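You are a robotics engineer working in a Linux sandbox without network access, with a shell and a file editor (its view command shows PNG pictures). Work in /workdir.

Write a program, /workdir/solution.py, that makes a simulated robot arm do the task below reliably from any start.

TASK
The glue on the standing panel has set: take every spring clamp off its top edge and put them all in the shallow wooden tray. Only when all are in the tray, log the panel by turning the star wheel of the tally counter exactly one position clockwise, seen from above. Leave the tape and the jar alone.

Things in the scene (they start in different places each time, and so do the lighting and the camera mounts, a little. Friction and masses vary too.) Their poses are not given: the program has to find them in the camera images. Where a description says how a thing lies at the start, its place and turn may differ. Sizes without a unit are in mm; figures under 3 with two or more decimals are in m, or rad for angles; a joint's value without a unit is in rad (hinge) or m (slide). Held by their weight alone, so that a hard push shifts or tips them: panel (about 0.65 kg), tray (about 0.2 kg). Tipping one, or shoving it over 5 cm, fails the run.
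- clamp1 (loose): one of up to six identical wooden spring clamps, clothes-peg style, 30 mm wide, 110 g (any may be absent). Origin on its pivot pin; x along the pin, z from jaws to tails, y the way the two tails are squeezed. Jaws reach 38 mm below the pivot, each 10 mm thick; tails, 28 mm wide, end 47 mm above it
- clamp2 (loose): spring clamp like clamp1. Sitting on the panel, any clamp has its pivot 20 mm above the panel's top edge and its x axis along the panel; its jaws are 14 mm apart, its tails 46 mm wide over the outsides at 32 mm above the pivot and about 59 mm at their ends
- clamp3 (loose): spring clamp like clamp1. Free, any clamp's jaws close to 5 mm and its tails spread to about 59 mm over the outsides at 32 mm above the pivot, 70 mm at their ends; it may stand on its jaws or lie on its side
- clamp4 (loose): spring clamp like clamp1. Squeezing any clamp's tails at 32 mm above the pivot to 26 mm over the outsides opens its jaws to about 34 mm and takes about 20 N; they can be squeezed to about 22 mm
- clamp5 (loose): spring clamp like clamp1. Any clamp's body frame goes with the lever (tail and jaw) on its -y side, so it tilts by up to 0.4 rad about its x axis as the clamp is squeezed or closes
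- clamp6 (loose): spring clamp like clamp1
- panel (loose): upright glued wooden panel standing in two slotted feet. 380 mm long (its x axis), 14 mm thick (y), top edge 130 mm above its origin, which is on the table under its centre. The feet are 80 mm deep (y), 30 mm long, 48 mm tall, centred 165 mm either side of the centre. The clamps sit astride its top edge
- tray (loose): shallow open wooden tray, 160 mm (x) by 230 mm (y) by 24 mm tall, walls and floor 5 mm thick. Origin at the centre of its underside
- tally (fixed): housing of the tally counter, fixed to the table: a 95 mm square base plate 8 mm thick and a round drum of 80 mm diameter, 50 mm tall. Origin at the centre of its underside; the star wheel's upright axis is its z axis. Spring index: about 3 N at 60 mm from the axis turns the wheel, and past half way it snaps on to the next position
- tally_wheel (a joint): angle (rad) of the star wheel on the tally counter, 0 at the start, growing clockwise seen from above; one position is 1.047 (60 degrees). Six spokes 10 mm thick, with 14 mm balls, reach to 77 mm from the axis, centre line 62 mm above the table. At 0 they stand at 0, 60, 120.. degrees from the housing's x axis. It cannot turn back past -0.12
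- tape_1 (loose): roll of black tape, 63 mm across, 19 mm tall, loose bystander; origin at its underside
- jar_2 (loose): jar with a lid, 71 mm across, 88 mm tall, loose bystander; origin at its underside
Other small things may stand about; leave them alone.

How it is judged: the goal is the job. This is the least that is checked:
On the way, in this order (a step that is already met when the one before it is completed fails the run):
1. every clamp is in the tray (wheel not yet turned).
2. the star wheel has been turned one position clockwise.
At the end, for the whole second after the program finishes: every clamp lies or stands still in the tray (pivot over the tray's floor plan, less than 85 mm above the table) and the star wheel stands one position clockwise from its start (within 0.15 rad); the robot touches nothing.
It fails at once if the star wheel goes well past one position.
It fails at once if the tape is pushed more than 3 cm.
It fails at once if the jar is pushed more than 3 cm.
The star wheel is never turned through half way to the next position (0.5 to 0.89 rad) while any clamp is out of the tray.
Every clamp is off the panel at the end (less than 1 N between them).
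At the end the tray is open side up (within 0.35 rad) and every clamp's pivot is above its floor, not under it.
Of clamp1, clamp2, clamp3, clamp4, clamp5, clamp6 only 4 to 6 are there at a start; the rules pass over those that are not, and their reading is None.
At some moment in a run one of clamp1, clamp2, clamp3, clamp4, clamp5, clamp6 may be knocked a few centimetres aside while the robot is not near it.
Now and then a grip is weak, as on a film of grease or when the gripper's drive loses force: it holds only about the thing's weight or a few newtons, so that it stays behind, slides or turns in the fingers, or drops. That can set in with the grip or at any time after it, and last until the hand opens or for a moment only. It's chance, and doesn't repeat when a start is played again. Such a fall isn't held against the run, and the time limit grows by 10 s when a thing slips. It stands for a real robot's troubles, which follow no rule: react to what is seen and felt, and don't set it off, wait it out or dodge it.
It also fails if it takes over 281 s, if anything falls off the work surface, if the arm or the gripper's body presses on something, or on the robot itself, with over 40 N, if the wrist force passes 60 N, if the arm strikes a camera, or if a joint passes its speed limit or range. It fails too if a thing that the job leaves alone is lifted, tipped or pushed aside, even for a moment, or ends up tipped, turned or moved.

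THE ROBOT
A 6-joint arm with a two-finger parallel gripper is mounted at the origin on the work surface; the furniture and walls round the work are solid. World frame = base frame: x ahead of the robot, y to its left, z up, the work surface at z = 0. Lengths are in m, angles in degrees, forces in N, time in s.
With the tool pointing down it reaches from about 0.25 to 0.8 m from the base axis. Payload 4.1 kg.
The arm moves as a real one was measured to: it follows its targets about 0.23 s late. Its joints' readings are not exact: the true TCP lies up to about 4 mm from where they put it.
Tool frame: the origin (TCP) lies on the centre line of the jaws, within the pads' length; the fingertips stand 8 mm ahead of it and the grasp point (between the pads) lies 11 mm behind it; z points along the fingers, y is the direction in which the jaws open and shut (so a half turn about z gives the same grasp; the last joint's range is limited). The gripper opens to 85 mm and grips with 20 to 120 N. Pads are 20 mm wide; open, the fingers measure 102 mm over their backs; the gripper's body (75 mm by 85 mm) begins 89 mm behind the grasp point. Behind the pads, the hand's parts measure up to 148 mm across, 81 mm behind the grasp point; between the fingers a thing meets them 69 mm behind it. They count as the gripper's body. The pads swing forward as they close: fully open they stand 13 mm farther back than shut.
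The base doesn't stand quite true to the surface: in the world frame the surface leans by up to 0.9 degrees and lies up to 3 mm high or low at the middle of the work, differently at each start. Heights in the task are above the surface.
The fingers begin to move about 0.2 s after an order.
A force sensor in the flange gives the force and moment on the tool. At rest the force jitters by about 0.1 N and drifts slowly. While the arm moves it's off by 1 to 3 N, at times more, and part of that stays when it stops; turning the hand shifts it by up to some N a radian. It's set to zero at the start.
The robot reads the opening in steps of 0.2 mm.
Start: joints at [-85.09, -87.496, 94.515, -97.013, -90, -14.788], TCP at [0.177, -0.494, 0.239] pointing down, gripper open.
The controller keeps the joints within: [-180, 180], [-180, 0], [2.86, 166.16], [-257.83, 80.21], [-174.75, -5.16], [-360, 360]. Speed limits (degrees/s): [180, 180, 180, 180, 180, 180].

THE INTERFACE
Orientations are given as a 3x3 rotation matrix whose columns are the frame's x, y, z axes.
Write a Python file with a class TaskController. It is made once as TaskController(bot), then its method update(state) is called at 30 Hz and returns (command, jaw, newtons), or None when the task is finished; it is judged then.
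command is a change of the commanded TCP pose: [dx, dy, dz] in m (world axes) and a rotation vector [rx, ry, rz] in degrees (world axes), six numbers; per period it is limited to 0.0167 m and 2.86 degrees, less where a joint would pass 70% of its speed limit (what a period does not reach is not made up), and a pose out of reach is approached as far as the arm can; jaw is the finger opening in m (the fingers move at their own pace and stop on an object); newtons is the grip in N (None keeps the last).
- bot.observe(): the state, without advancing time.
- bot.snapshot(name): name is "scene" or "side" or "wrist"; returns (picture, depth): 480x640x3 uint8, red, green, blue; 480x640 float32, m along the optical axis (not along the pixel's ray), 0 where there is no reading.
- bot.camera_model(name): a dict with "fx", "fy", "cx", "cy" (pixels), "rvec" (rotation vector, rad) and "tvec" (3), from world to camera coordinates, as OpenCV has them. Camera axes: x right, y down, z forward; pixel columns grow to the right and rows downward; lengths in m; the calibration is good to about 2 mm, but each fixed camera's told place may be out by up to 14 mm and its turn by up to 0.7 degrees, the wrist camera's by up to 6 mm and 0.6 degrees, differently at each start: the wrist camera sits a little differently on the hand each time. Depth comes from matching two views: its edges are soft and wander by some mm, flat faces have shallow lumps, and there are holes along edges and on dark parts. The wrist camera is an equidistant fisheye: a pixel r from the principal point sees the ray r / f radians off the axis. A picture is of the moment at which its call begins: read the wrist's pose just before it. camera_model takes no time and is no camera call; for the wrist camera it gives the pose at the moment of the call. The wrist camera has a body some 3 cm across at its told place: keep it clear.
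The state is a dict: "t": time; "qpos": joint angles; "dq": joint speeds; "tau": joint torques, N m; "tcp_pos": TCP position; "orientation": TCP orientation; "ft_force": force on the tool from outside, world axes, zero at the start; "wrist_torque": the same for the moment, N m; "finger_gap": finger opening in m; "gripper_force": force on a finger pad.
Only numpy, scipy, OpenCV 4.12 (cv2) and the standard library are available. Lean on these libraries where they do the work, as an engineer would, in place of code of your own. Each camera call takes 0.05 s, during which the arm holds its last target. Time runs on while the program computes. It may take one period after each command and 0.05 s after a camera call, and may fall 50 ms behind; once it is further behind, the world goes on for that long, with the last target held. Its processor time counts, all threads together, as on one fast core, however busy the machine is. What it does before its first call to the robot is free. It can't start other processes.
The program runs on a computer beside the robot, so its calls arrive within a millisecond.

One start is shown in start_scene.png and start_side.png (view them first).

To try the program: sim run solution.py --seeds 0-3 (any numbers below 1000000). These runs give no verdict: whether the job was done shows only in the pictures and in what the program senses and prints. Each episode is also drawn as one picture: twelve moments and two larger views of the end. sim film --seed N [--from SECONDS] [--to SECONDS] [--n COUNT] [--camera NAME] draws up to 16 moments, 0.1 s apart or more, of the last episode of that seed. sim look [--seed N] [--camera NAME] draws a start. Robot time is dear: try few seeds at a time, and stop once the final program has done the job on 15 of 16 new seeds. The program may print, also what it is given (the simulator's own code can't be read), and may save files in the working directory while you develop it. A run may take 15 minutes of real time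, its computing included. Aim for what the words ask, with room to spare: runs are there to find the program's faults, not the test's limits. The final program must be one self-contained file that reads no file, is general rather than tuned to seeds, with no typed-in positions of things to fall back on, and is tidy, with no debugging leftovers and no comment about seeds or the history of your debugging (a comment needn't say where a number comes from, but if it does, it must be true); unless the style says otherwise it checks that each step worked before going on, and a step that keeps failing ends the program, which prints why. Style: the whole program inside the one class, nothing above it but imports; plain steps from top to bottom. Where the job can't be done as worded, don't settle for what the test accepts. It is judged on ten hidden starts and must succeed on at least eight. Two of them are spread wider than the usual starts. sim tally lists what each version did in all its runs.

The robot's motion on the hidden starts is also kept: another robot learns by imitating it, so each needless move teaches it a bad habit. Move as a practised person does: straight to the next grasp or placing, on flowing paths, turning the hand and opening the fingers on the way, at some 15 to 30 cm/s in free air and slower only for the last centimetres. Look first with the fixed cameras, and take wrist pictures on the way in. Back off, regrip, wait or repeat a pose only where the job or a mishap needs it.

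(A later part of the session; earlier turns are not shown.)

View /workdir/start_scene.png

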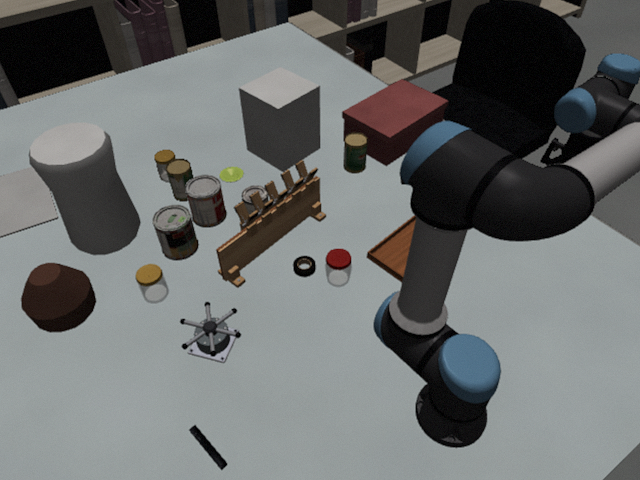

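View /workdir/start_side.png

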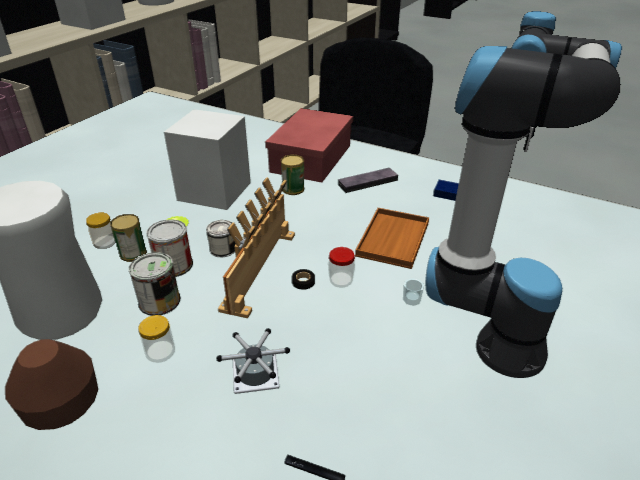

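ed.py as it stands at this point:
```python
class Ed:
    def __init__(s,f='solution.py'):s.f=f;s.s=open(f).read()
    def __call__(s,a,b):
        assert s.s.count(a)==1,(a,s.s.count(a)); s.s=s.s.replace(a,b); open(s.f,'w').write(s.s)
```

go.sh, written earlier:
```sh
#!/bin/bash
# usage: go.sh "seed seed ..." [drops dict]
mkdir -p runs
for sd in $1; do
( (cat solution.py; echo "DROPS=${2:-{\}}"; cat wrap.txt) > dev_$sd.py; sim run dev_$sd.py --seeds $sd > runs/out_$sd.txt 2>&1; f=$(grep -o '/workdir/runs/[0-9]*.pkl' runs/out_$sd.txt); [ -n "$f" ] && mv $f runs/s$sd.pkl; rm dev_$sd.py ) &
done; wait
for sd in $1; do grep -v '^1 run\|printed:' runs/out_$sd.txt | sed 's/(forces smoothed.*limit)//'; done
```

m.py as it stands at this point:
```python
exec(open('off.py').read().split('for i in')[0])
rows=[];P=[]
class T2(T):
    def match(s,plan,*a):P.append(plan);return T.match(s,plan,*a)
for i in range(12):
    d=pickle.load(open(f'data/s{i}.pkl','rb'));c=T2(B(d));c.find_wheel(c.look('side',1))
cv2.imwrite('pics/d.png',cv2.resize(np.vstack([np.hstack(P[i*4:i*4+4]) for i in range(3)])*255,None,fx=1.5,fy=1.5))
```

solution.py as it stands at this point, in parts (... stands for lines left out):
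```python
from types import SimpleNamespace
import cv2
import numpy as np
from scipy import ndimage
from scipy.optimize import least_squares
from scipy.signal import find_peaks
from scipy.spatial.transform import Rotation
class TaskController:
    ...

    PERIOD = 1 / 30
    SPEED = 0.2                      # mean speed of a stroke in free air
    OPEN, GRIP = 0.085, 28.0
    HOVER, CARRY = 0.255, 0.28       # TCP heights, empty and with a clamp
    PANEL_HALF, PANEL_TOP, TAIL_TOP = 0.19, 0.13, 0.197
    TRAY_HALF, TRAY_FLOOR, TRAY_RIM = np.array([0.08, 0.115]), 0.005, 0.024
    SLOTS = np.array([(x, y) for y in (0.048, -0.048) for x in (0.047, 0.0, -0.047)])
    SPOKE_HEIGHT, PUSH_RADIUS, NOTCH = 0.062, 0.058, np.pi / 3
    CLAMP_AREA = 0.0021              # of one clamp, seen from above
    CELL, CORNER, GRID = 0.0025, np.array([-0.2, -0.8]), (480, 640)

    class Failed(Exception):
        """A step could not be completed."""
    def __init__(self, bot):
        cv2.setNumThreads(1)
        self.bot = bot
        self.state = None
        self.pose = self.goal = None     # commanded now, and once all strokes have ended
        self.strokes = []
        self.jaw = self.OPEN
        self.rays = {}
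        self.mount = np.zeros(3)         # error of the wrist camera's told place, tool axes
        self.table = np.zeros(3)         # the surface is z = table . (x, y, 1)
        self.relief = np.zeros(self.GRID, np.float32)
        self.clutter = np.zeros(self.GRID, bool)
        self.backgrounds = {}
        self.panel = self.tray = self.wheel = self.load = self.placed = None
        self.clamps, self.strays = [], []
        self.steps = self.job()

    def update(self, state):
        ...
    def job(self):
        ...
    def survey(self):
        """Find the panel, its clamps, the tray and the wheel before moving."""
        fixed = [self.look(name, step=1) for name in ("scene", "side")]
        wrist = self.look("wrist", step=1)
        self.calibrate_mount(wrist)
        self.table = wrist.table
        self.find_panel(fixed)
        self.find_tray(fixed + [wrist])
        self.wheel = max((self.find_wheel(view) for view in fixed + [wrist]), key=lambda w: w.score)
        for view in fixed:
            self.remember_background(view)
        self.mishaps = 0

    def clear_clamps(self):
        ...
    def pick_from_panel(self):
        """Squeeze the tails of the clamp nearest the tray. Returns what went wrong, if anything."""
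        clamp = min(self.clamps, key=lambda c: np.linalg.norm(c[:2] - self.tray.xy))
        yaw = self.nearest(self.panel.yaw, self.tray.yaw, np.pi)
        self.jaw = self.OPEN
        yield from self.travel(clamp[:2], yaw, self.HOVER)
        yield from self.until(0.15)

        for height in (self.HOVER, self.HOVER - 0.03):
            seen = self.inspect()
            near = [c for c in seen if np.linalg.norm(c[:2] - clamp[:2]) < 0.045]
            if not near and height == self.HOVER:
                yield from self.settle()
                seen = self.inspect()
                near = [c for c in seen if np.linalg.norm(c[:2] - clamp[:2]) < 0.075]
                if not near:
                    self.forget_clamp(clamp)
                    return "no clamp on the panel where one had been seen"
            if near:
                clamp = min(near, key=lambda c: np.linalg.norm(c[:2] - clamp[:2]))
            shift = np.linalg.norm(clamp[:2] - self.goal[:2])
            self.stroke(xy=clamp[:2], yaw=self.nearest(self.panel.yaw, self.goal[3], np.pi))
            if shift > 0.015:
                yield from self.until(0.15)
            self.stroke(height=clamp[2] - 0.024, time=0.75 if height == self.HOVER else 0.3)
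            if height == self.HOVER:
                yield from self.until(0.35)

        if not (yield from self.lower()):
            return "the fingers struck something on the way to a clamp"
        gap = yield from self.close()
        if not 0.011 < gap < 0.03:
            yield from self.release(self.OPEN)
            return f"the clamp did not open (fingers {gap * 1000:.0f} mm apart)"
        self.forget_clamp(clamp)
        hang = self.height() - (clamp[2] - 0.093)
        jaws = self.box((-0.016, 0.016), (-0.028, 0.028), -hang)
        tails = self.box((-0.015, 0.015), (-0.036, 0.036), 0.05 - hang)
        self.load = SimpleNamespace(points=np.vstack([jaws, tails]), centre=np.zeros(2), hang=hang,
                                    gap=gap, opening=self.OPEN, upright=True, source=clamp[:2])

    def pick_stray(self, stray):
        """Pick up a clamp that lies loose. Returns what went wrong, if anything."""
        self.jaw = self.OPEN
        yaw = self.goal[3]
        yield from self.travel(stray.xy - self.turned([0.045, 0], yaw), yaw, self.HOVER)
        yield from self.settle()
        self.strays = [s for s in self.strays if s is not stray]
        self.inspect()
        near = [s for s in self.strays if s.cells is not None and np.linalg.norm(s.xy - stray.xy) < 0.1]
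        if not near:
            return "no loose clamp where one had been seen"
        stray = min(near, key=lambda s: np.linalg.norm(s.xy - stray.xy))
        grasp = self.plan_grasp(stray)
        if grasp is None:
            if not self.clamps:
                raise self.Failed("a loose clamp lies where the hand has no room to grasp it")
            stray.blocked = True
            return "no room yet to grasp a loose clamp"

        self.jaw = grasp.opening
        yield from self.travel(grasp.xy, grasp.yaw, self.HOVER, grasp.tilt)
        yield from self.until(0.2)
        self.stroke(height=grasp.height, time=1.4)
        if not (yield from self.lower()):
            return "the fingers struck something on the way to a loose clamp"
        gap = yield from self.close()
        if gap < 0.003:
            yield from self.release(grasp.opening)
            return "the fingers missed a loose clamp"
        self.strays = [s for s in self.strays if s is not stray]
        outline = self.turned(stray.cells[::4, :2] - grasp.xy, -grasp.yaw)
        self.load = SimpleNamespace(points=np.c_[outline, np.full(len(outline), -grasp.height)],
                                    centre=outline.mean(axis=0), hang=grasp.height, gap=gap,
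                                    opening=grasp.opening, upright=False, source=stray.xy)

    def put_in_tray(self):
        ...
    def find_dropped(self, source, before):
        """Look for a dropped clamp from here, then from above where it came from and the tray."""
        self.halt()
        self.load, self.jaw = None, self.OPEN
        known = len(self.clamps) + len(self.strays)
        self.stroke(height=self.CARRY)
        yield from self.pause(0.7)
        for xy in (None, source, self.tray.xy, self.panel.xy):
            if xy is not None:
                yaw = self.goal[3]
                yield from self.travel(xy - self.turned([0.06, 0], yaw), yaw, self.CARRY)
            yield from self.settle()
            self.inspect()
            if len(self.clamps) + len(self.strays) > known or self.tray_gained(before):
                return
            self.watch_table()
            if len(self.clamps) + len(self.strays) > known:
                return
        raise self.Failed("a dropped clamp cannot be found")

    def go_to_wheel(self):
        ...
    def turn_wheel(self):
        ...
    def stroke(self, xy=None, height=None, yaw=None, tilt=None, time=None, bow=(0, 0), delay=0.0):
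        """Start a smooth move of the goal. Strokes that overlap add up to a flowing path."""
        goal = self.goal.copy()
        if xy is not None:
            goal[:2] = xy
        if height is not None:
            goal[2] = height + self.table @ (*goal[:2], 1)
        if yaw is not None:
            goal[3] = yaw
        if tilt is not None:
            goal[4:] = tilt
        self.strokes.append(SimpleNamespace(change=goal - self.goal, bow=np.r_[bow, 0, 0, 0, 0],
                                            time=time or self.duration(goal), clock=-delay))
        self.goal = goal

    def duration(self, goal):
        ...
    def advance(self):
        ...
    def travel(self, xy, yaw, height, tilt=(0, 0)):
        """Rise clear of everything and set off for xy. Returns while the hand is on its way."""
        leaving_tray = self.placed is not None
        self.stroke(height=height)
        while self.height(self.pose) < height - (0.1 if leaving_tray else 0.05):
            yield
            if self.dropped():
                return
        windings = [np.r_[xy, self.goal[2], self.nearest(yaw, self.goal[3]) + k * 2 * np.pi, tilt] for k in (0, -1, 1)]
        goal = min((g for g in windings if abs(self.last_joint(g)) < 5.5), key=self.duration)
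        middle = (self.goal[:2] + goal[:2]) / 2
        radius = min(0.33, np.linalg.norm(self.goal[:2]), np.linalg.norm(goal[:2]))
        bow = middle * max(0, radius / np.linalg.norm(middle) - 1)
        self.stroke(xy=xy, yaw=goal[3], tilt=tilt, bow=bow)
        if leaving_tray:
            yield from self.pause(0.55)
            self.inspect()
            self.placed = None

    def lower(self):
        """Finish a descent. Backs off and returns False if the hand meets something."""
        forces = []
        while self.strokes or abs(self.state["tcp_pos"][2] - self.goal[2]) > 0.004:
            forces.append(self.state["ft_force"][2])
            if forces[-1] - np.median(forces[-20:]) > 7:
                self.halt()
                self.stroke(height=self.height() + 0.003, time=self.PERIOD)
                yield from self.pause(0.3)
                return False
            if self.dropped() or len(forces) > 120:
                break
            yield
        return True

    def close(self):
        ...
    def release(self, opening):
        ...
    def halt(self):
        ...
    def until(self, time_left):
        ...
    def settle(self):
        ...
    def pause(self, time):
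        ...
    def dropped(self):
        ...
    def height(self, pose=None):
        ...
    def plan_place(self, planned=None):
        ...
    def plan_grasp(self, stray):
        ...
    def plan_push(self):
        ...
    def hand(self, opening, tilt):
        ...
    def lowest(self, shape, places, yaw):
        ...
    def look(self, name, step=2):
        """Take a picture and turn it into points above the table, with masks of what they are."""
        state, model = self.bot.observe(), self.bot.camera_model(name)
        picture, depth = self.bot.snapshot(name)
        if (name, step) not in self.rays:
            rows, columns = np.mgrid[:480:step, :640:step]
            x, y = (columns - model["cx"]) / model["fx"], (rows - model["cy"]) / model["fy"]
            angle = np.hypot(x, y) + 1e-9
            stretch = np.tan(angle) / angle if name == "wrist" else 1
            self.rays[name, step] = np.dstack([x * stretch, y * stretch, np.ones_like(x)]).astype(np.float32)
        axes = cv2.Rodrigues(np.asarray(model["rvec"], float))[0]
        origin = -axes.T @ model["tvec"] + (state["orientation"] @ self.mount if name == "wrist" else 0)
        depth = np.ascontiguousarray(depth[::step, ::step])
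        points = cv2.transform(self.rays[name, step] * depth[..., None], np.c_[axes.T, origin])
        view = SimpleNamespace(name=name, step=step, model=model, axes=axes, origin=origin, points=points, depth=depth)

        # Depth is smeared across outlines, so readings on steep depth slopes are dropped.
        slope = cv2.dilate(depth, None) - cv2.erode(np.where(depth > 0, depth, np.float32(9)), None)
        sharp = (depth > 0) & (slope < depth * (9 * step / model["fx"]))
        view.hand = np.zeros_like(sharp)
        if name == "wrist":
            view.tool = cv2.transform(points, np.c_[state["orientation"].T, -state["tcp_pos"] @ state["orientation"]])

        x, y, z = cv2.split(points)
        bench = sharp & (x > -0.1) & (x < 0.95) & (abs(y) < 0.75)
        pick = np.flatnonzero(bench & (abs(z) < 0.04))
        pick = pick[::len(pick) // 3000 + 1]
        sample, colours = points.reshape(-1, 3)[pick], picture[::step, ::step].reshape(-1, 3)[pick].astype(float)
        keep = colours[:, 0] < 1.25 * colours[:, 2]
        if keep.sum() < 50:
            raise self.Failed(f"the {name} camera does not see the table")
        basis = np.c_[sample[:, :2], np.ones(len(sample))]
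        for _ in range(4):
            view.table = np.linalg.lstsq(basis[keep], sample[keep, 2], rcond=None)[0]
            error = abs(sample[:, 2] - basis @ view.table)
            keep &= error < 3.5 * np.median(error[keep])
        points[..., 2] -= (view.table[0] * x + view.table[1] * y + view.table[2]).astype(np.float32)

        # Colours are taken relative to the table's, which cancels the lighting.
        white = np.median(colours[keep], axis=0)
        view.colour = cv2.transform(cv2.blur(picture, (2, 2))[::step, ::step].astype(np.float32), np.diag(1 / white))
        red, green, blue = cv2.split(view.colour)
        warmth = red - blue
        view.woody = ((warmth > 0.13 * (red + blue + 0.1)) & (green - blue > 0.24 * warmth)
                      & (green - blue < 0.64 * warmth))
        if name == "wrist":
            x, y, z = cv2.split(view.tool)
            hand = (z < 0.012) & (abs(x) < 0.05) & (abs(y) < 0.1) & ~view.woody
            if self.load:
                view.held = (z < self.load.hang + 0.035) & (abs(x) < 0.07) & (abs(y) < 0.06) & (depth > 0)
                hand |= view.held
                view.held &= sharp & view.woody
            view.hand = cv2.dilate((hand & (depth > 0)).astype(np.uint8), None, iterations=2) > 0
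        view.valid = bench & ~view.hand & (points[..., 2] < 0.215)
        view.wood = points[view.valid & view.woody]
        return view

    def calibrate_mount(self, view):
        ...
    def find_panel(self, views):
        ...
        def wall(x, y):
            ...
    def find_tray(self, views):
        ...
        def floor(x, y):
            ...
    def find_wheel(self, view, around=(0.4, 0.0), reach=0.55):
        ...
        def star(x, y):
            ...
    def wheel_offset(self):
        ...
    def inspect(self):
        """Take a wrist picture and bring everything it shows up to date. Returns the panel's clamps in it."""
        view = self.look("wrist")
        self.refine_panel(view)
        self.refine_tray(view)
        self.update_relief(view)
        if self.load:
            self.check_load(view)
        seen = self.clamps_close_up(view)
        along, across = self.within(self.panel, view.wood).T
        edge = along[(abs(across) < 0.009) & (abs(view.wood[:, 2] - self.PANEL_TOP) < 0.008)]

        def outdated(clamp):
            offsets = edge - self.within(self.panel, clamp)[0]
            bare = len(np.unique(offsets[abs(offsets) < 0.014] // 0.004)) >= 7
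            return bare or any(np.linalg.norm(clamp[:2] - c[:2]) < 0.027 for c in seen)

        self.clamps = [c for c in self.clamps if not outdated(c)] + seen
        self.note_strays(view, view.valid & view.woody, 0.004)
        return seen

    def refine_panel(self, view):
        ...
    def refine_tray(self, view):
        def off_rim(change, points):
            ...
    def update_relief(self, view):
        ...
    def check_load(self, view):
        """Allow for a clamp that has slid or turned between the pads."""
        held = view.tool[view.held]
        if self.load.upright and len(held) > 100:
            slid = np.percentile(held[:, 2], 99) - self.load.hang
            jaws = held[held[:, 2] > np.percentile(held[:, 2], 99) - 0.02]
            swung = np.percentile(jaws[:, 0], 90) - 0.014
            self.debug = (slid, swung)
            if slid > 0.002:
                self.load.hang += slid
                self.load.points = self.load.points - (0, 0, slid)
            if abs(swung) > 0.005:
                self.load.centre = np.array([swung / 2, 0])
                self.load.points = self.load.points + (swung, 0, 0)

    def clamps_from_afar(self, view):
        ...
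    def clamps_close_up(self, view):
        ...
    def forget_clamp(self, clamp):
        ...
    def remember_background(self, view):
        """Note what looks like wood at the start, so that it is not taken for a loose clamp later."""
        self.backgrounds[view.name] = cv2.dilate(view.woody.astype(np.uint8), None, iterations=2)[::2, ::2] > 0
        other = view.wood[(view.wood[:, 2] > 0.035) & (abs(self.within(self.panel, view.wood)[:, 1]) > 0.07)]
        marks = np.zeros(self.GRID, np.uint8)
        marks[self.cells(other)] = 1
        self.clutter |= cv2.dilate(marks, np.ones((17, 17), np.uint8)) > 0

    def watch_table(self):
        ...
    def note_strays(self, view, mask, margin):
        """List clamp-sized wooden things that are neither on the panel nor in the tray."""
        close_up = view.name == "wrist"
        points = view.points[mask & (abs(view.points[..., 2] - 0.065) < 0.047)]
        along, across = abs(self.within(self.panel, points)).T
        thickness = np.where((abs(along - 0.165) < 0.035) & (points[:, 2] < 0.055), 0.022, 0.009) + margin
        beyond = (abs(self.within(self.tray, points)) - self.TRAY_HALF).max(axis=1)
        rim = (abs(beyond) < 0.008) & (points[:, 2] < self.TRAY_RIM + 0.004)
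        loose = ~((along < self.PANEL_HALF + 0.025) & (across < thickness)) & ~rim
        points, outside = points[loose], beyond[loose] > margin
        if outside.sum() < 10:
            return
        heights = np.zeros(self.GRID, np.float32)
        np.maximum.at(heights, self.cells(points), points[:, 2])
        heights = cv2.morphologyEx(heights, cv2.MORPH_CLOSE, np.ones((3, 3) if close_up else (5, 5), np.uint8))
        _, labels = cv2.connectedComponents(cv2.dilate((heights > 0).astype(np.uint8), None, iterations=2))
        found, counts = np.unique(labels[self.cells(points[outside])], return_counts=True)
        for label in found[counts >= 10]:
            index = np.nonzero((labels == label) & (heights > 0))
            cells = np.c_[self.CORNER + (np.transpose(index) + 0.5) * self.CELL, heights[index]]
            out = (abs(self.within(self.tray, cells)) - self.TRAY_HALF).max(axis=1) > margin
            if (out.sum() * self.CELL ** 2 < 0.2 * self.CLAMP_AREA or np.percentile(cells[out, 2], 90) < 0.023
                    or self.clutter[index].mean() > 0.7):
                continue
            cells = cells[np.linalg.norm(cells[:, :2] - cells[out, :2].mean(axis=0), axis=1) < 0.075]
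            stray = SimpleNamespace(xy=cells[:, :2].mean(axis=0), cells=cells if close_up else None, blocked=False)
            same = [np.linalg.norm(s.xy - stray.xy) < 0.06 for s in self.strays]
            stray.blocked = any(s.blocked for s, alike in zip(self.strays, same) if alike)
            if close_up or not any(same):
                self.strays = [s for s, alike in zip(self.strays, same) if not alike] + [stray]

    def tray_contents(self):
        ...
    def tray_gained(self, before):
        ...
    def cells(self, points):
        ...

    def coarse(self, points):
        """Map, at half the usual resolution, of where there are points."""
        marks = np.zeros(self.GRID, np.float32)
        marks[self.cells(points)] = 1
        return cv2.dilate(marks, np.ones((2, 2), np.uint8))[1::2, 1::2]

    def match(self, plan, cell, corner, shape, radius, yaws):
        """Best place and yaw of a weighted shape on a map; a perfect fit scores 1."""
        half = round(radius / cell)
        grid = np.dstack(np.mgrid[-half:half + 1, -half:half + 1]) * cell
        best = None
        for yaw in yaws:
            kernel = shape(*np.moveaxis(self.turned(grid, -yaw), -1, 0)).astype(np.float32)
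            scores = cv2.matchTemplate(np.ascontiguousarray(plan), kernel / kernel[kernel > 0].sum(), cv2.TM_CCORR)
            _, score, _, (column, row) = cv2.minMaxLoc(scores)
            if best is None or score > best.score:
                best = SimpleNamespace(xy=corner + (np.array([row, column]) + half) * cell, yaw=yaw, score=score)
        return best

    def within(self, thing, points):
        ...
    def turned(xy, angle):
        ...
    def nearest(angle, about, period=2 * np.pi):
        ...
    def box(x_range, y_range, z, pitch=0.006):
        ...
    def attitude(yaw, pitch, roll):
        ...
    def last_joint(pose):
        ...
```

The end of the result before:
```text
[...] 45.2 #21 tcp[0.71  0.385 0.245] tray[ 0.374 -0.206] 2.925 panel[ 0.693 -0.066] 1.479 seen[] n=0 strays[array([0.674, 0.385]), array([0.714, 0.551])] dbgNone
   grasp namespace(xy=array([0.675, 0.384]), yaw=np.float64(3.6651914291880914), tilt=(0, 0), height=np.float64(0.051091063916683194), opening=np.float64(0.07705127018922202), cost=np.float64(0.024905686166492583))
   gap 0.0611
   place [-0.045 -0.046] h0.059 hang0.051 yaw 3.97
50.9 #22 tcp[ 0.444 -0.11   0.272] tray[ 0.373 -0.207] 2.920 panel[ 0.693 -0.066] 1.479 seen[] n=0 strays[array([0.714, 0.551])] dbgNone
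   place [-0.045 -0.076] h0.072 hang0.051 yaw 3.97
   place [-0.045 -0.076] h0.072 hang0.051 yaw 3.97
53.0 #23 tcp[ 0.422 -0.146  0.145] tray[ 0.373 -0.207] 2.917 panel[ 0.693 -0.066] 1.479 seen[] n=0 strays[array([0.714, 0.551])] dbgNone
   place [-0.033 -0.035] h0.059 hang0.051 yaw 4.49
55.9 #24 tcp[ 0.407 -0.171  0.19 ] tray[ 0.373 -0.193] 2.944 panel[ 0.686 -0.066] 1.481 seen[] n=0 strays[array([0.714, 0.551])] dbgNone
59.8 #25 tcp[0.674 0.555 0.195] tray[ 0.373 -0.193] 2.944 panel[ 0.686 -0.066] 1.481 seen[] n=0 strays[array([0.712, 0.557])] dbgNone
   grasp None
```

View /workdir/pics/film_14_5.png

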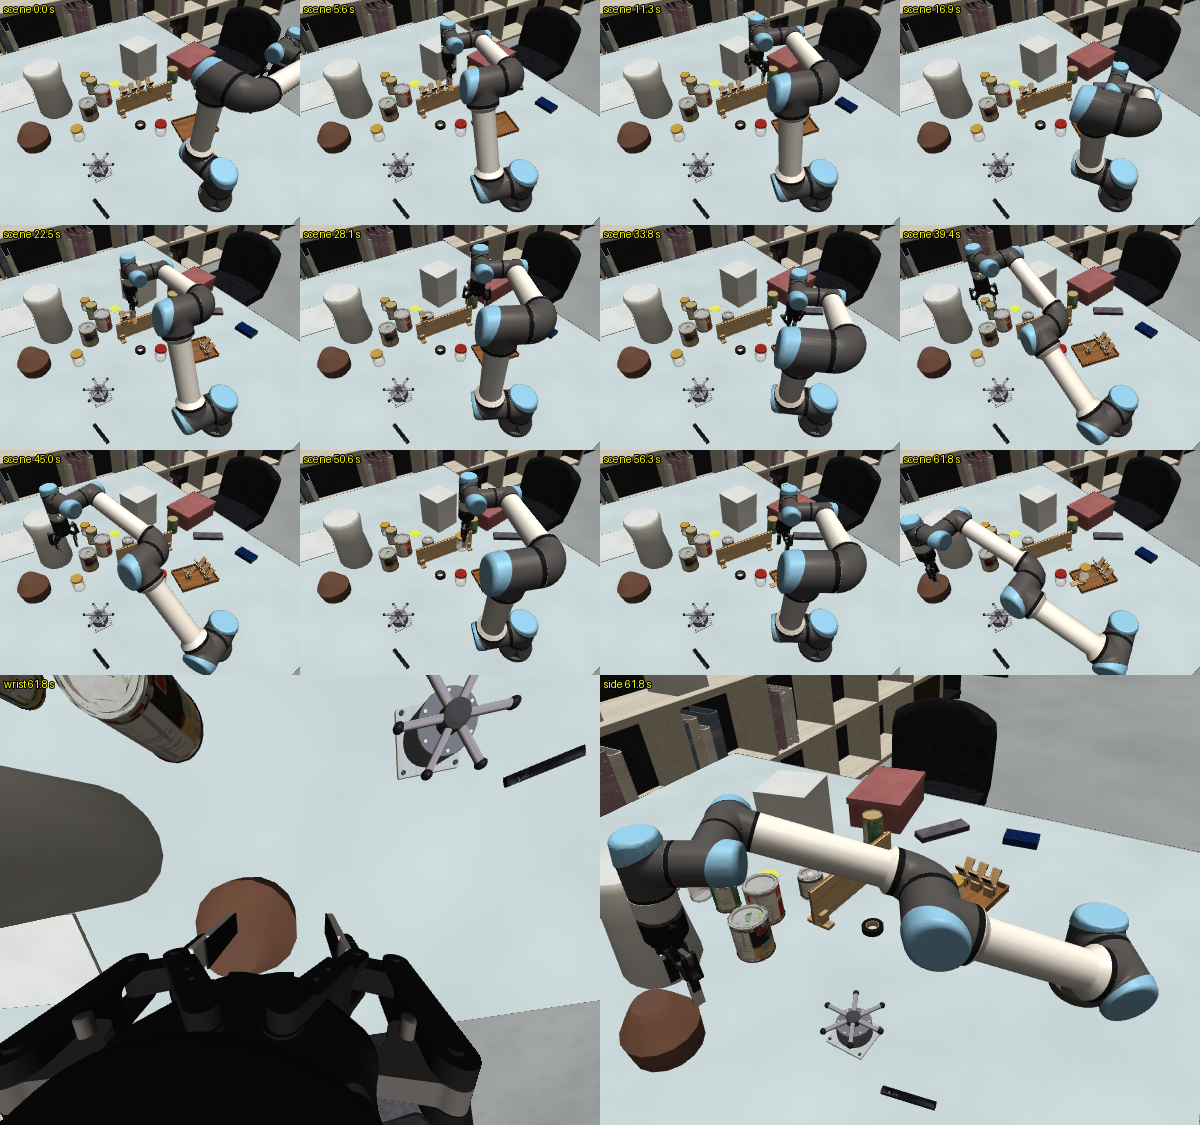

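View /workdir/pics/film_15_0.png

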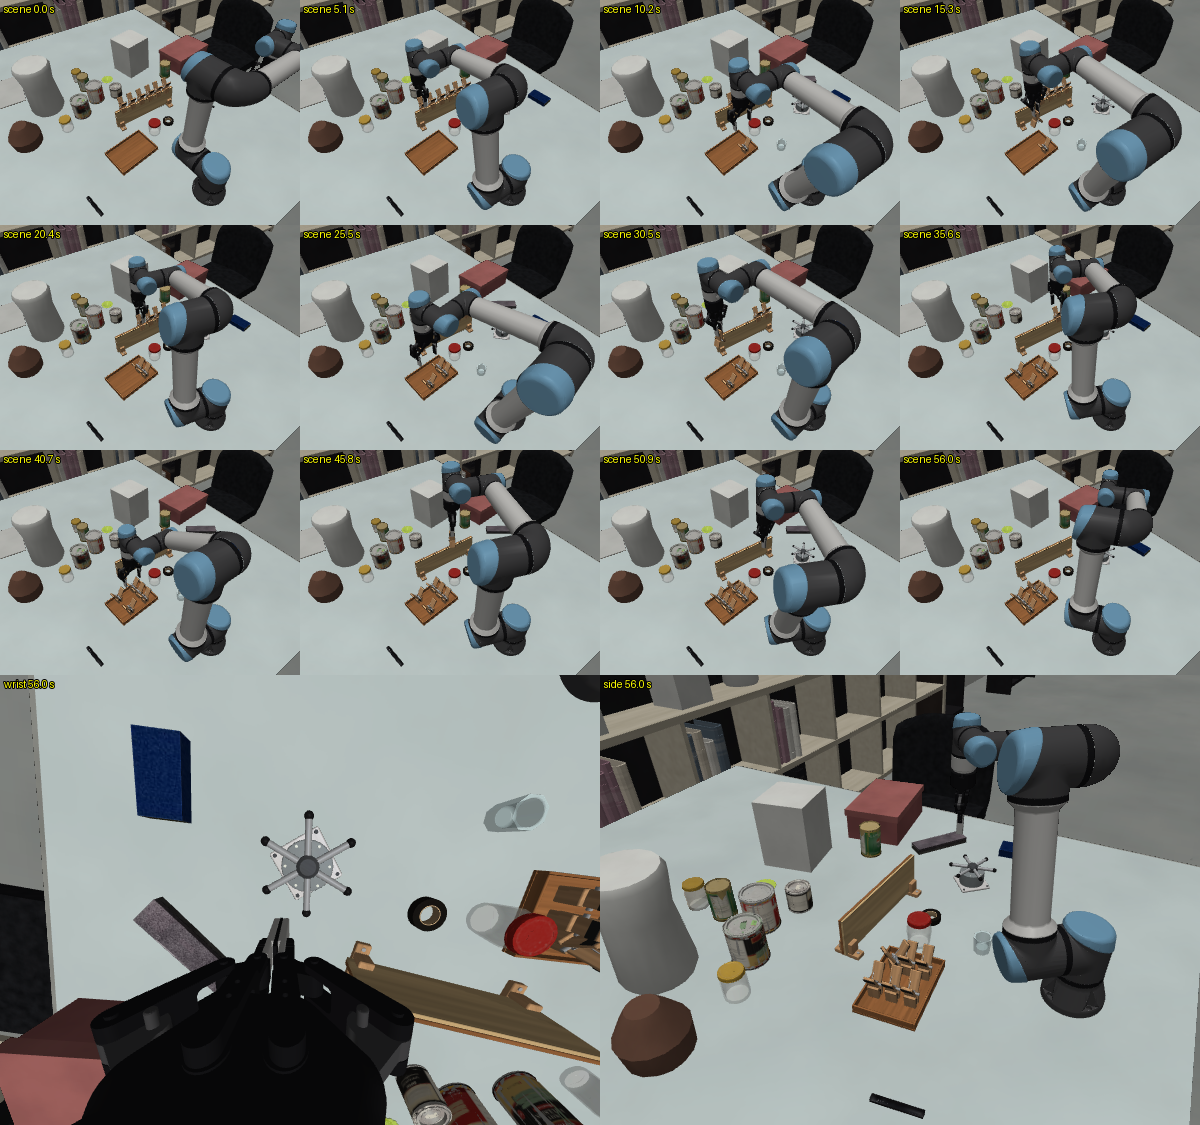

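```bash
cd /workdir; rm runs/2199*.pkl; python3 - <<'E'
from ed import Ed
rep=Ed('wrap.txt')
rep("_pk.dump((s.log,s.bot.pics,s.ev),open(name,'wb'));","_pk.dump((s.log,None,s.ev),open(name,'wb')); [_pk.dump(s.bot.pics[i:i+20],open(name+'.%d'%(i//20),'wb')) for i in range(0,len(s.bot.pics),20)];")
rep=Ed('go.sh')
rep('''mv $f runs/s$sd.pkl;''','''rm -f runs/s$sd.pkl* && for g in $f*; do mv $g runs/s$sd.pkl${g#$f}; done;''')
E
cat > rp.py <<'E'
import pickle,glob,sys,time,numpy as np,cv2
from solution import TaskController as T
np.set_printoptions(precision=3,suppress=True,linewidth=200)
def load(sd):
    log,pics,ev=pickle.load(open(f'runs/s{sd}.pkl','rb'))
    if pics is None: pics=sum((pickle.load(open(f,'rb')) for f in sorted(glob.glob(f'runs/s{sd}.pkl.*'))),[])
    return log,pics,ev
class B:
    def __init__(s,p):s.p=p;s.i=0
    def observe(s):return s.p[s.i][1]
    def camera_model(s,n):assert n==s.p[s.i][0];return s.p[s.i][2]
    def snapshot(s,n):s.i+=1;return s.p[s.i-1][3:]
def relief(c,ctr,r=.2,k=3):
    i,j=c.cells(np.asarray(ctr));n=int(r/c.CELL);H=np.pad(c.relief,n)[i:i+2*n,j:j+2*n][::-1,::-1]
    return cv2.resize(cv2.applyColorMap(np.uint8(np.clip(H/.12*255,0,255)),cv2.COLORMAP_TURBO),None,fx=k,fy=k,interpolation=0)
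def sheet(ims,n=3,f='pics/d.png'):
    ims=list(ims)
    while len(ims)%n:ims.append(ims[0]*0)
    cv2.imwrite(f,np.vstack([np.hstack(ims[i:i+n]) for i in range(0,len(ims),n)]))
E
cat > m.py <<'E'
from rp import *
from types import SimpleNamespace as NS
log,pics,ev=load(5);c=T(B(pics));c.survey();ims=[]
for i in range(3,22):
    c.load=NS(hang=.069,upright=False) if pics[i][1]['finger_gap']<.03 else None
    t=time.process_time();c.inspect();t=time.process_time()-t
    c.bot.i=i;v=c.look('wrist')
    def st(m):
        C=v.colour[m];w=C[:,0]-C[:,2]
        return len(C),np.percentile((C[:,1]-C[:,2])/w,[10,50,90]) if len(C) else 0,np.percentile(w/(C[:,0]+C[:,2]+.1),[10,50,90]) if len(C) else 0
    P=v.points;m=v.valid&v.woody&(P[...,2]>.03)
    print(i,'%.3f'%t,'clamp',st(m&((P[...,2]>.17)|(np.linalg.norm(P[...,:2]-c.tray.xy,axis=2)<.12))),'other',[st(m&(np.linalg.norm(P[...,:2]-q,axis=2)<.06)) for q in ([.767,.242],[.674,.385],[.74,.54])] if i>16 else '')
    if i in(4,5,6,14,17,18):ims.append(relief(c,c.tray.xy))
    if c.load:print(np.percentile(v.tool[v.held][:,2],[90,99,100]))
sheet(ims)
for st,cmd,j,t in log[165:300:3]:print('%.2f'%st['t'],st['tcp_pos'],st['ft_force'].round(1),'%.1f'%(st['finger_gap']*1000))
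E
python3 m.py
```

View /workdir/pics/d.png

```text
3 0.016 clamp (1610, array([0.477, 0.488, 0.498]), array([0.301, 0.336, 0.343])) other 
4 0.013 clamp (1926, array([0.478, 0.49 , 0.5  ]), array([0.299, 0.334, 0.34 ])) other 
5 0.015 clamp (276, array([0.479, 0.489, 0.498]), array([0.296, 0.335, 0.339])) other 
[0.05  0.056 0.065]
6 0.013 clamp (608, array([0.477, 0.491, 0.503]), array([0.298, 0.338, 0.343])) other 
7 0.013 clamp (1368, array([0.482, 0.494, 0.503]), array([0.301, 0.336, 0.343])) other 
8 0.012 clamp (1639, array([0.479, 0.49 , 0.5  ]), array([0.299, 0.334, 0.341])) other 
9 0.014 clamp (404, array([0.479, 0.492, 0.501]), array([0.297, 0.334, 0.34 ])) other 
[0.05  0.062 0.065]
10 0.012 clamp (835, array([0.474, 0.489, 0.499]), array([0.299, 0.337, 0.343])) other 
11 0.013 clamp (956, array([0.481, 0.493, 0.502]), array([0.302, 0.337, 0.343])) other 
12 0.010 clamp (1049, array([0.487, 0.498, 0.508]), array([0.3  , 0.334, 0.341])) other 
13 0.014 clamp (536, array([0.47 , 0.488, 0.497]), array([0.293, 0.333, 0.339])) other 
[0.052 0.059 0.064]
14 0.013 clamp (1173, array([0.479, 0.492, 0.503]), array([0.299, 0.337, 0.343])) other 
15 0.011 clamp (483, array([0.477, 0.486, 0.497]), array([0.302, 0.338, 0.345])) other 
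16 0.009 clamp (536, array([0.486, 0.496, 0.507]), array([0.303, 0.338, 0.344])) other 
17 0.013 clamp (505, array([0.484, 0.496, 0.506]), array([0.297, 0.333, 0.338])) other [(87, array([0.266, 0.45 , 0.598]), array([0.142, 0.255, 0.407])), (0, 0, 0), (0, 0, 0)]
[0.051 0.062 0.067]
18 0.012 clamp (1212, array([0.48 , 0.493, 0.504]), array([0.299, 0.335, 0.342])) other [(110, array([0.273, 0.473, 0.597]), array([0.142, 0.306, 0.406])), (0, 0, 0), (0, 0, 0)]
19 0.011 clamp (0, 0, 0) other [(0, 0, 0), (363, array([0.616, 0.633, 0.639]), array([0.419, 0.479, 0.508])), (2166, array([0.269, 0.291, 0.31 ]), array([0.273, 0.31 , 0.318]))]
20 0.011 clamp (0, 0, 0) other [(0, 0, 0), (309, array([0.617, 0.633, 0.639]), array([0.422, 0.473, 0.509])), (2163, array([0.268, 0.293, 0.315]), array([0.273, 0.313, 0.322]))]
21 0.011 clamp (0, 0, 0) other [(79, array([0.289, 0.483, 0.589]), array([0.183, 0.356, 0.412])), (215, array([0.62 , 0.632, 0.638]), array([0.411, 0.455, 0.485])), (2399, array([0.274, 0.291, 0.313]), array([0.274, 0.31 , 0.318]))]
5.91 [ 0.681 -0.101  0.243] [ 0.7 -7.1  0.2] 19.5
6.01 [ 0.673 -0.105  0.257] [ 2.1 -8.1 -1. ] 19.5
6.11 [ 0.661 -0.111  0.265] [ 2.4 -6.7 -1.8] 19.5
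6.21 [ 0.644 -0.119  0.269] [ 2.4 -7.7 -1.2] 19.5
6.31 [ 0.624 -0.129  0.271] [ 1.1 -6.8 -2.4] 19.5
6.41 [ 0.602 -0.141  0.272] [ 3.8 -8.  -1.4] 19.5
6.51 [ 0.576 -0.153  0.272] [ 5.2 -8.6 -2.4] 19.5
6.61 [ 0.55  -0.166  0.272] [ 4.  -6.1 -2.5] 19.5
6.71 [ 0.522 -0.18   0.273] [ 3.1 -6.6 -0.2] 19.5
6.81 [ 0.495 -0.193  0.273] [ 3.3 -6.  -1.3] 19.5
6.91 [ 0.469 -0.206  0.272] [ 4.8 -5.4 -2.4] 19.5
7.06 [ 0.433 -0.223  0.272] [ 3.8 -5.6 -0.2] 19.5
7.16 [ 0.416 -0.231  0.272] [ 3.5 -5.4 -0.5] 19.5
7.26 [ 0.4   -0.238  0.271] [ 5.3 -6.7 -0.4] 19.5
7.36 [ 0.386 -0.244  0.269] [ 5.  -4.6  0.2] 19.5
7.46 [ 0.375 -0.248  0.263] [ 5.5 -6.2 -0.1] 19.5
7.56 [ 0.368 -0.251  0.252] [ 4.6 -4.9  0.5] 19.5
7.66 [ 0.365 -0.252  0.237] [ 4.5 -4.5 -0.4] 19.5
7.76 [ 0.364 -0.253  0.219] [ 5.5 -4.  -0.9] 19.5
7.86 [ 0.363 -0.254  0.198] [ 5.2 -5.1 -0.8] 19.5
7.96 [ 0.363 -0.254  0.176] [ 5.1 -4.8 -1.3] 19.5
8.06 [ 0.363 -0.254  0.153] [ 6.2 -3.8 -0.7] 19.5
8.16 [ 0.363 -0.254  0.131] [ 5.3 -5.3 -1.1] 19.5
8.26 [ 0.363 -0.254  0.111] [ 6.  -3.3 -1.3] 19.5
8.36 [ 0.363 -0.254  0.095] [ 6.  -4.3 -1.3] 19.5
8.46 [ 0.363 -0.253  0.082] [ 5.6 -4.1 -2.2] 19.5
8.56 [ 0.362 -0.253  0.074] [ 5.8 -3.5 -1.9] 19.5
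8.66 [ 0.362 -0.253  0.07 ] [ 5.  -4.5 -1.2] 19.5
8.76 [ 0.362 -0.253  0.068] [ 5.5 -5.  -0.7] 19.5
8.86 [ 0.362 -0.253  0.068] [ 4.3 -4.   3.5] 19.5
8.96 [ 0.362 -0.253  0.067] [ 4.8 -4.6  0. ] 32.9
9.06 [ 0.362 -0.253  0.067] [ 4.9 -4.5 -0.4] 48.0
9.16 [ 0.362 -0.253  0.066] [ 4.7 -4.2  0.2] 62.9
9.26 [ 0.362 -0.253  0.066] [ 5.1 -5.   1. ] 78.0
9.36 [ 0.362 -0.253  0.065] [ 5.4 -4.6  0.4] 85.0
9.46 [ 0.362 -0.253  0.067] [ 4.9 -4.1 -0.6] 85.0
9.56 [ 0.362 -0.253  0.074] [ 5.4 -4.9 -0.8] 85.0
9.66 [ 0.362 -0.253  0.087] [ 5.2 -5.8  0.1] 85.0
9.76 [ 0.363 -0.254  0.106] [ 5.8 -4.9  0.2] 85.0
9.86 [ 0.363 -0.254  0.129] [ 5.3 -4.9 -0. ] 85.0
9.96 [ 0.365 -0.253  0.155] [ 3.5 -4.2 -0.8] 85.0
10.06 [ 0.369 -0.251  0.18 ] [ 4.9 -6.3  0.8] 85.0
10.16 [ 0.376 -0.246  0.203] [ 3.8 -5.1  1. ] 85.0
10.26 [ 0.386 -0.239  0.221] [ 4.2 -7.2 -0.3] 85.0
10.41 [ 0.406 -0.226  0.237] [ 3.8 -5.1  0.6] 85.0
```

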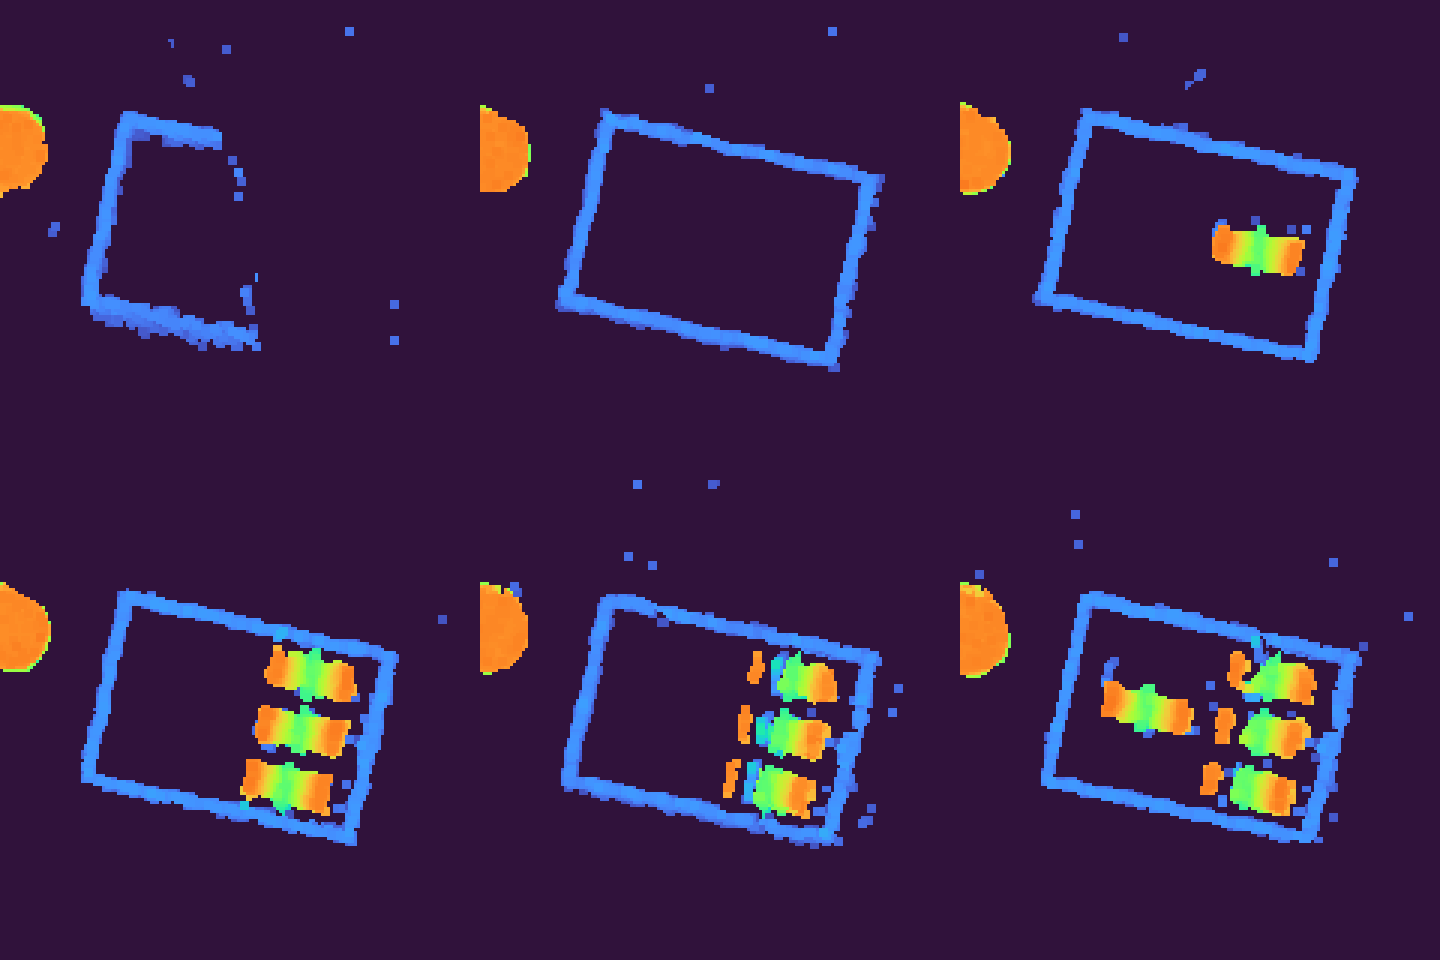

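```bash
cd /workdir; python3 - <<'E'
from ed import Ed
rep=Ed()
rep('''        view.woody = ((warmth > 0.13 * (red + blue + 0.1)) & (green - blue > 0.24 * warmth)
                      & (green - blue < 0.64 * warmth))
''','''        view.hue = (green - blue) / np.maximum(warmth, 1e-3)
        view.woody = (warmth > 0.13 * (red + blue + 0.1)) & (view.hue > 0.24) & (view.hue < 0.62)
''')
rep('''        self.note_strays(view, view.valid & view.woody, 0.004)
''','''        if seen and self.clamp_hue is None:
            tails = view.valid & view.woody & (view.points[..., 2] > 0.172)
            tails[tails] = abs(self.within(self.panel, view.points[tails])[:, 1]) < 0.04
            self.clamp_hue = np.median(view.hue[tails])
        if self.clamp_hue is not None:
            self.note_strays(view, view.valid & view.woody & (abs(view.hue - self.clamp_hue) < 0.04), 0.004)
''')
rep('''        self.clamps, self.strays = [], []
''','''        self.clamps, self.strays = [], []
        self.clamp_hue = None
        self.mishaps = 0
''')
rep('''            self.remember_background(view)
        self.mishaps = 0
''','''            self.remember_background(view)
''')
rep('''        """Note what looks like wood at the start, so that it is not taken for a loose clamp later."""''','''        """Note what is there at the start, so that it is not taken for a loose clamp later."""''')
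rep('''        other = view.wood[(view.wood[:, 2] > 0.035) & (abs(self.within(self.panel, view.wood)[:, 1]) > 0.07)]
        marks = np.zeros(self.GRID, np.uint8)
        marks[self.cells(other)] = 1
        self.clutter |= cv2.dilate(marks, np.ones((17, 17), np.uint8)) > 0
''','''        things = view.points[view.valid & (view.points[..., 2] > 0.04)]
        things = things[(abs(self.within(self.panel, things)) > (0.23, 0.07)).any(axis=1)]
        heights = np.zeros(self.GRID, np.float32)
        np.maximum.at(heights, self.cells(things), things[:, 2])
        self.clutter = np.maximum(self.clutter, cv2.dilate(heights, self.disc(0.02)))
''')
rep("self.clutter = np.zeros(self.GRID, bool)","self.clutter = np.zeros(self.GRID, np.float32)")
rep('''cv2.MORPH_CLOSE, np.ones((3, 3) if close_up else (5, 5), np.uint8))
        _, labels = cv2.connectedComponents(cv2.dilate((heights > 0).astype(np.uint8), None, iterations=2))''','''cv2.MORPH_CLOSE, self.disc(0.008))
        _, labels = cv2.connectedComponents(cv2.dilate((heights > 0).astype(np.uint8), None))''')
rep('''            if (out.sum() * self.CELL ** 2 < 0.2 * self.CLAMP_AREA or np.percentile(cells[out, 2], 90) < 0.023
                    or self.clutter[index].mean() > 0.7):
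                continue
''','''            if out.sum() * self.CELL ** 2 < 0.2 * self.CLAMP_AREA:
                continue
            top = np.percentile(cells[out, 2], 90)
            if top < 0.023 or np.mean(abs(self.clutter[index] - top) < 0.03) > 0.8:
                continue
''')
rep('''    def match(self,''','''    def disc(self, radius):
        return cv2.getStructuringElement(cv2.MORPH_ELLIPSE, (2 * round(radius / self.CELL) + 1,) * 2)

    def match(self,''')
rep("(0.047, 0.0, -0.047)","(0.046, 0.0, -0.046)")
rep("self.box((-0.016, 0.016), (-0.028, 0.028), -hang)","self.box((-0.014, 0.014), (-0.028, 0.028), -hang)")
rep("(clamp[2] - 0.093)","(clamp[2] - 0.096)")
rep("slid = np.percentile(held[:, 2], 99) - self.load.hang","slid = np.percentile(held[:, 2], 90) + 0.02 - self.load.hang")
rep('''        yaw = self.goal[3]
        yield from self.travel(stray.xy - self.turned([0.045, 0], yaw), yaw, self.HOVER)
        yield from self.settle()
''','''        yield from self.move_camera_over(stray.xy)
''')
rep('''            if xy is not None:
                yaw = self.goal[3]
                yield from self.travel(xy - self.turned([0.06, 0], yaw), yaw, self.CARRY)
            yield from self.settle()
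''','''            if xy is not None:
                yield from self.move_camera_over(xy)
''')
rep('''        yield from self.pause(0.7)
''','''        yield from self.pause(0.8)
''')
rep('''    def lower(self):''','''    def move_camera_over(self, xy):
        offset = np.array([0.05, 0.0])
        yaw = self.goal[3]
        if not 0.28 < np.linalg.norm(xy - self.turned(offset, yaw)) < 0.75:
            yaw = np.arctan2(xy[1], xy[0]) + (np.pi if np.linalg.norm(xy) < 0.5 else 0)
        yield from self.travel(xy - self.turned(offset, yaw), yaw, self.HOVER)
        yield from self.settle()

    def lower(self):''')
rep('''        leaving_tray = self.placed is not None
''','''        if not 0.19 < np.linalg.norm(xy) < 0.83:
            raise self.Failed("the next place to go to is out of reach")
        leaving_tray = self.placed is not None
''')
E
cat > m.py <<'E'
from rp import *
from types import SimpleNamespace as NS
log,pics,ev=load(5);c=T(B(pics));c.survey();ims=[]
for i in range(3,22):
    c.load=NS(hang=.069,upright=False) if pics[i][1]['finger_gap']<.03 else None
    c.inspect();print(i,[s.xy for s in c.strays],end=';')
E
python3 m.py; ./go.sh "2 3 7 8"
```

```text
3 [];4 [];5 [];6 [];7 [];8 [];9 [];10 [];11 [];12 [];13 [];14 [];15 [];16 [];17 [];18 [];19 [];20 [];21 [];seed 2: ran (60.22 s, 0.27 s of it while the program computed)
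  peaks : {'wrist_N': 3.44, 'joint_speed': 0.45}
    wheel 0.34906585039886584 0.0 0.47637322545051575
    Done: the clamps are in the tray and the wheel has gone one position on.
    clamps grips 5 /workdir/runs/220143922.pkl
seed 2 drawn, picture: /workdir/pics/film_19_2.png
seed 3: ran (39.93 s, 0.27 s of it while the program computed)
  peaks : {'wrist_N': 3.44, 'joint_speed': 0.54}
    wheel 0.34906585039886584 0.0 0.4786430299282074
    Done: the clamps are in the tray and the wheel has gone one position on.
    clamps grips 4 /workdir/runs/220106615.pkl
seed 3 drawn, picture: /workdir/pics/film_16_3.png
seed 7: ran (56.24 s, 0.28 s of it while the program computed)
  peaks : {'wrist_N': 3.3, 'joint_speed': 0.54}
    wheel 0.3490658503988659 0.034906585039886584 0.465559184551239
    Done: the clamps are in the tray and the wheel has gone one position on.
    clamps grips 6 /workdir/runs/220131488.pkl
seed 7 drawn, picture: /workdir/pics/film_17_7.png
seed 8: ran (59.45 s, 0.25 s of it while the program computed)
  peaks : {'wrist_N': 3.29, 'joint_speed': 0.57}
    wheel 0.34906585039886595 0.0 0.4362109303474426
    Done: the clamps are in the tray and the wheel has gone one position on.
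    clamps grips 6 /workdir/runs/220150105.pkl
seed 8 drawn, picture: /workdir/pics/film_18_8.png
```

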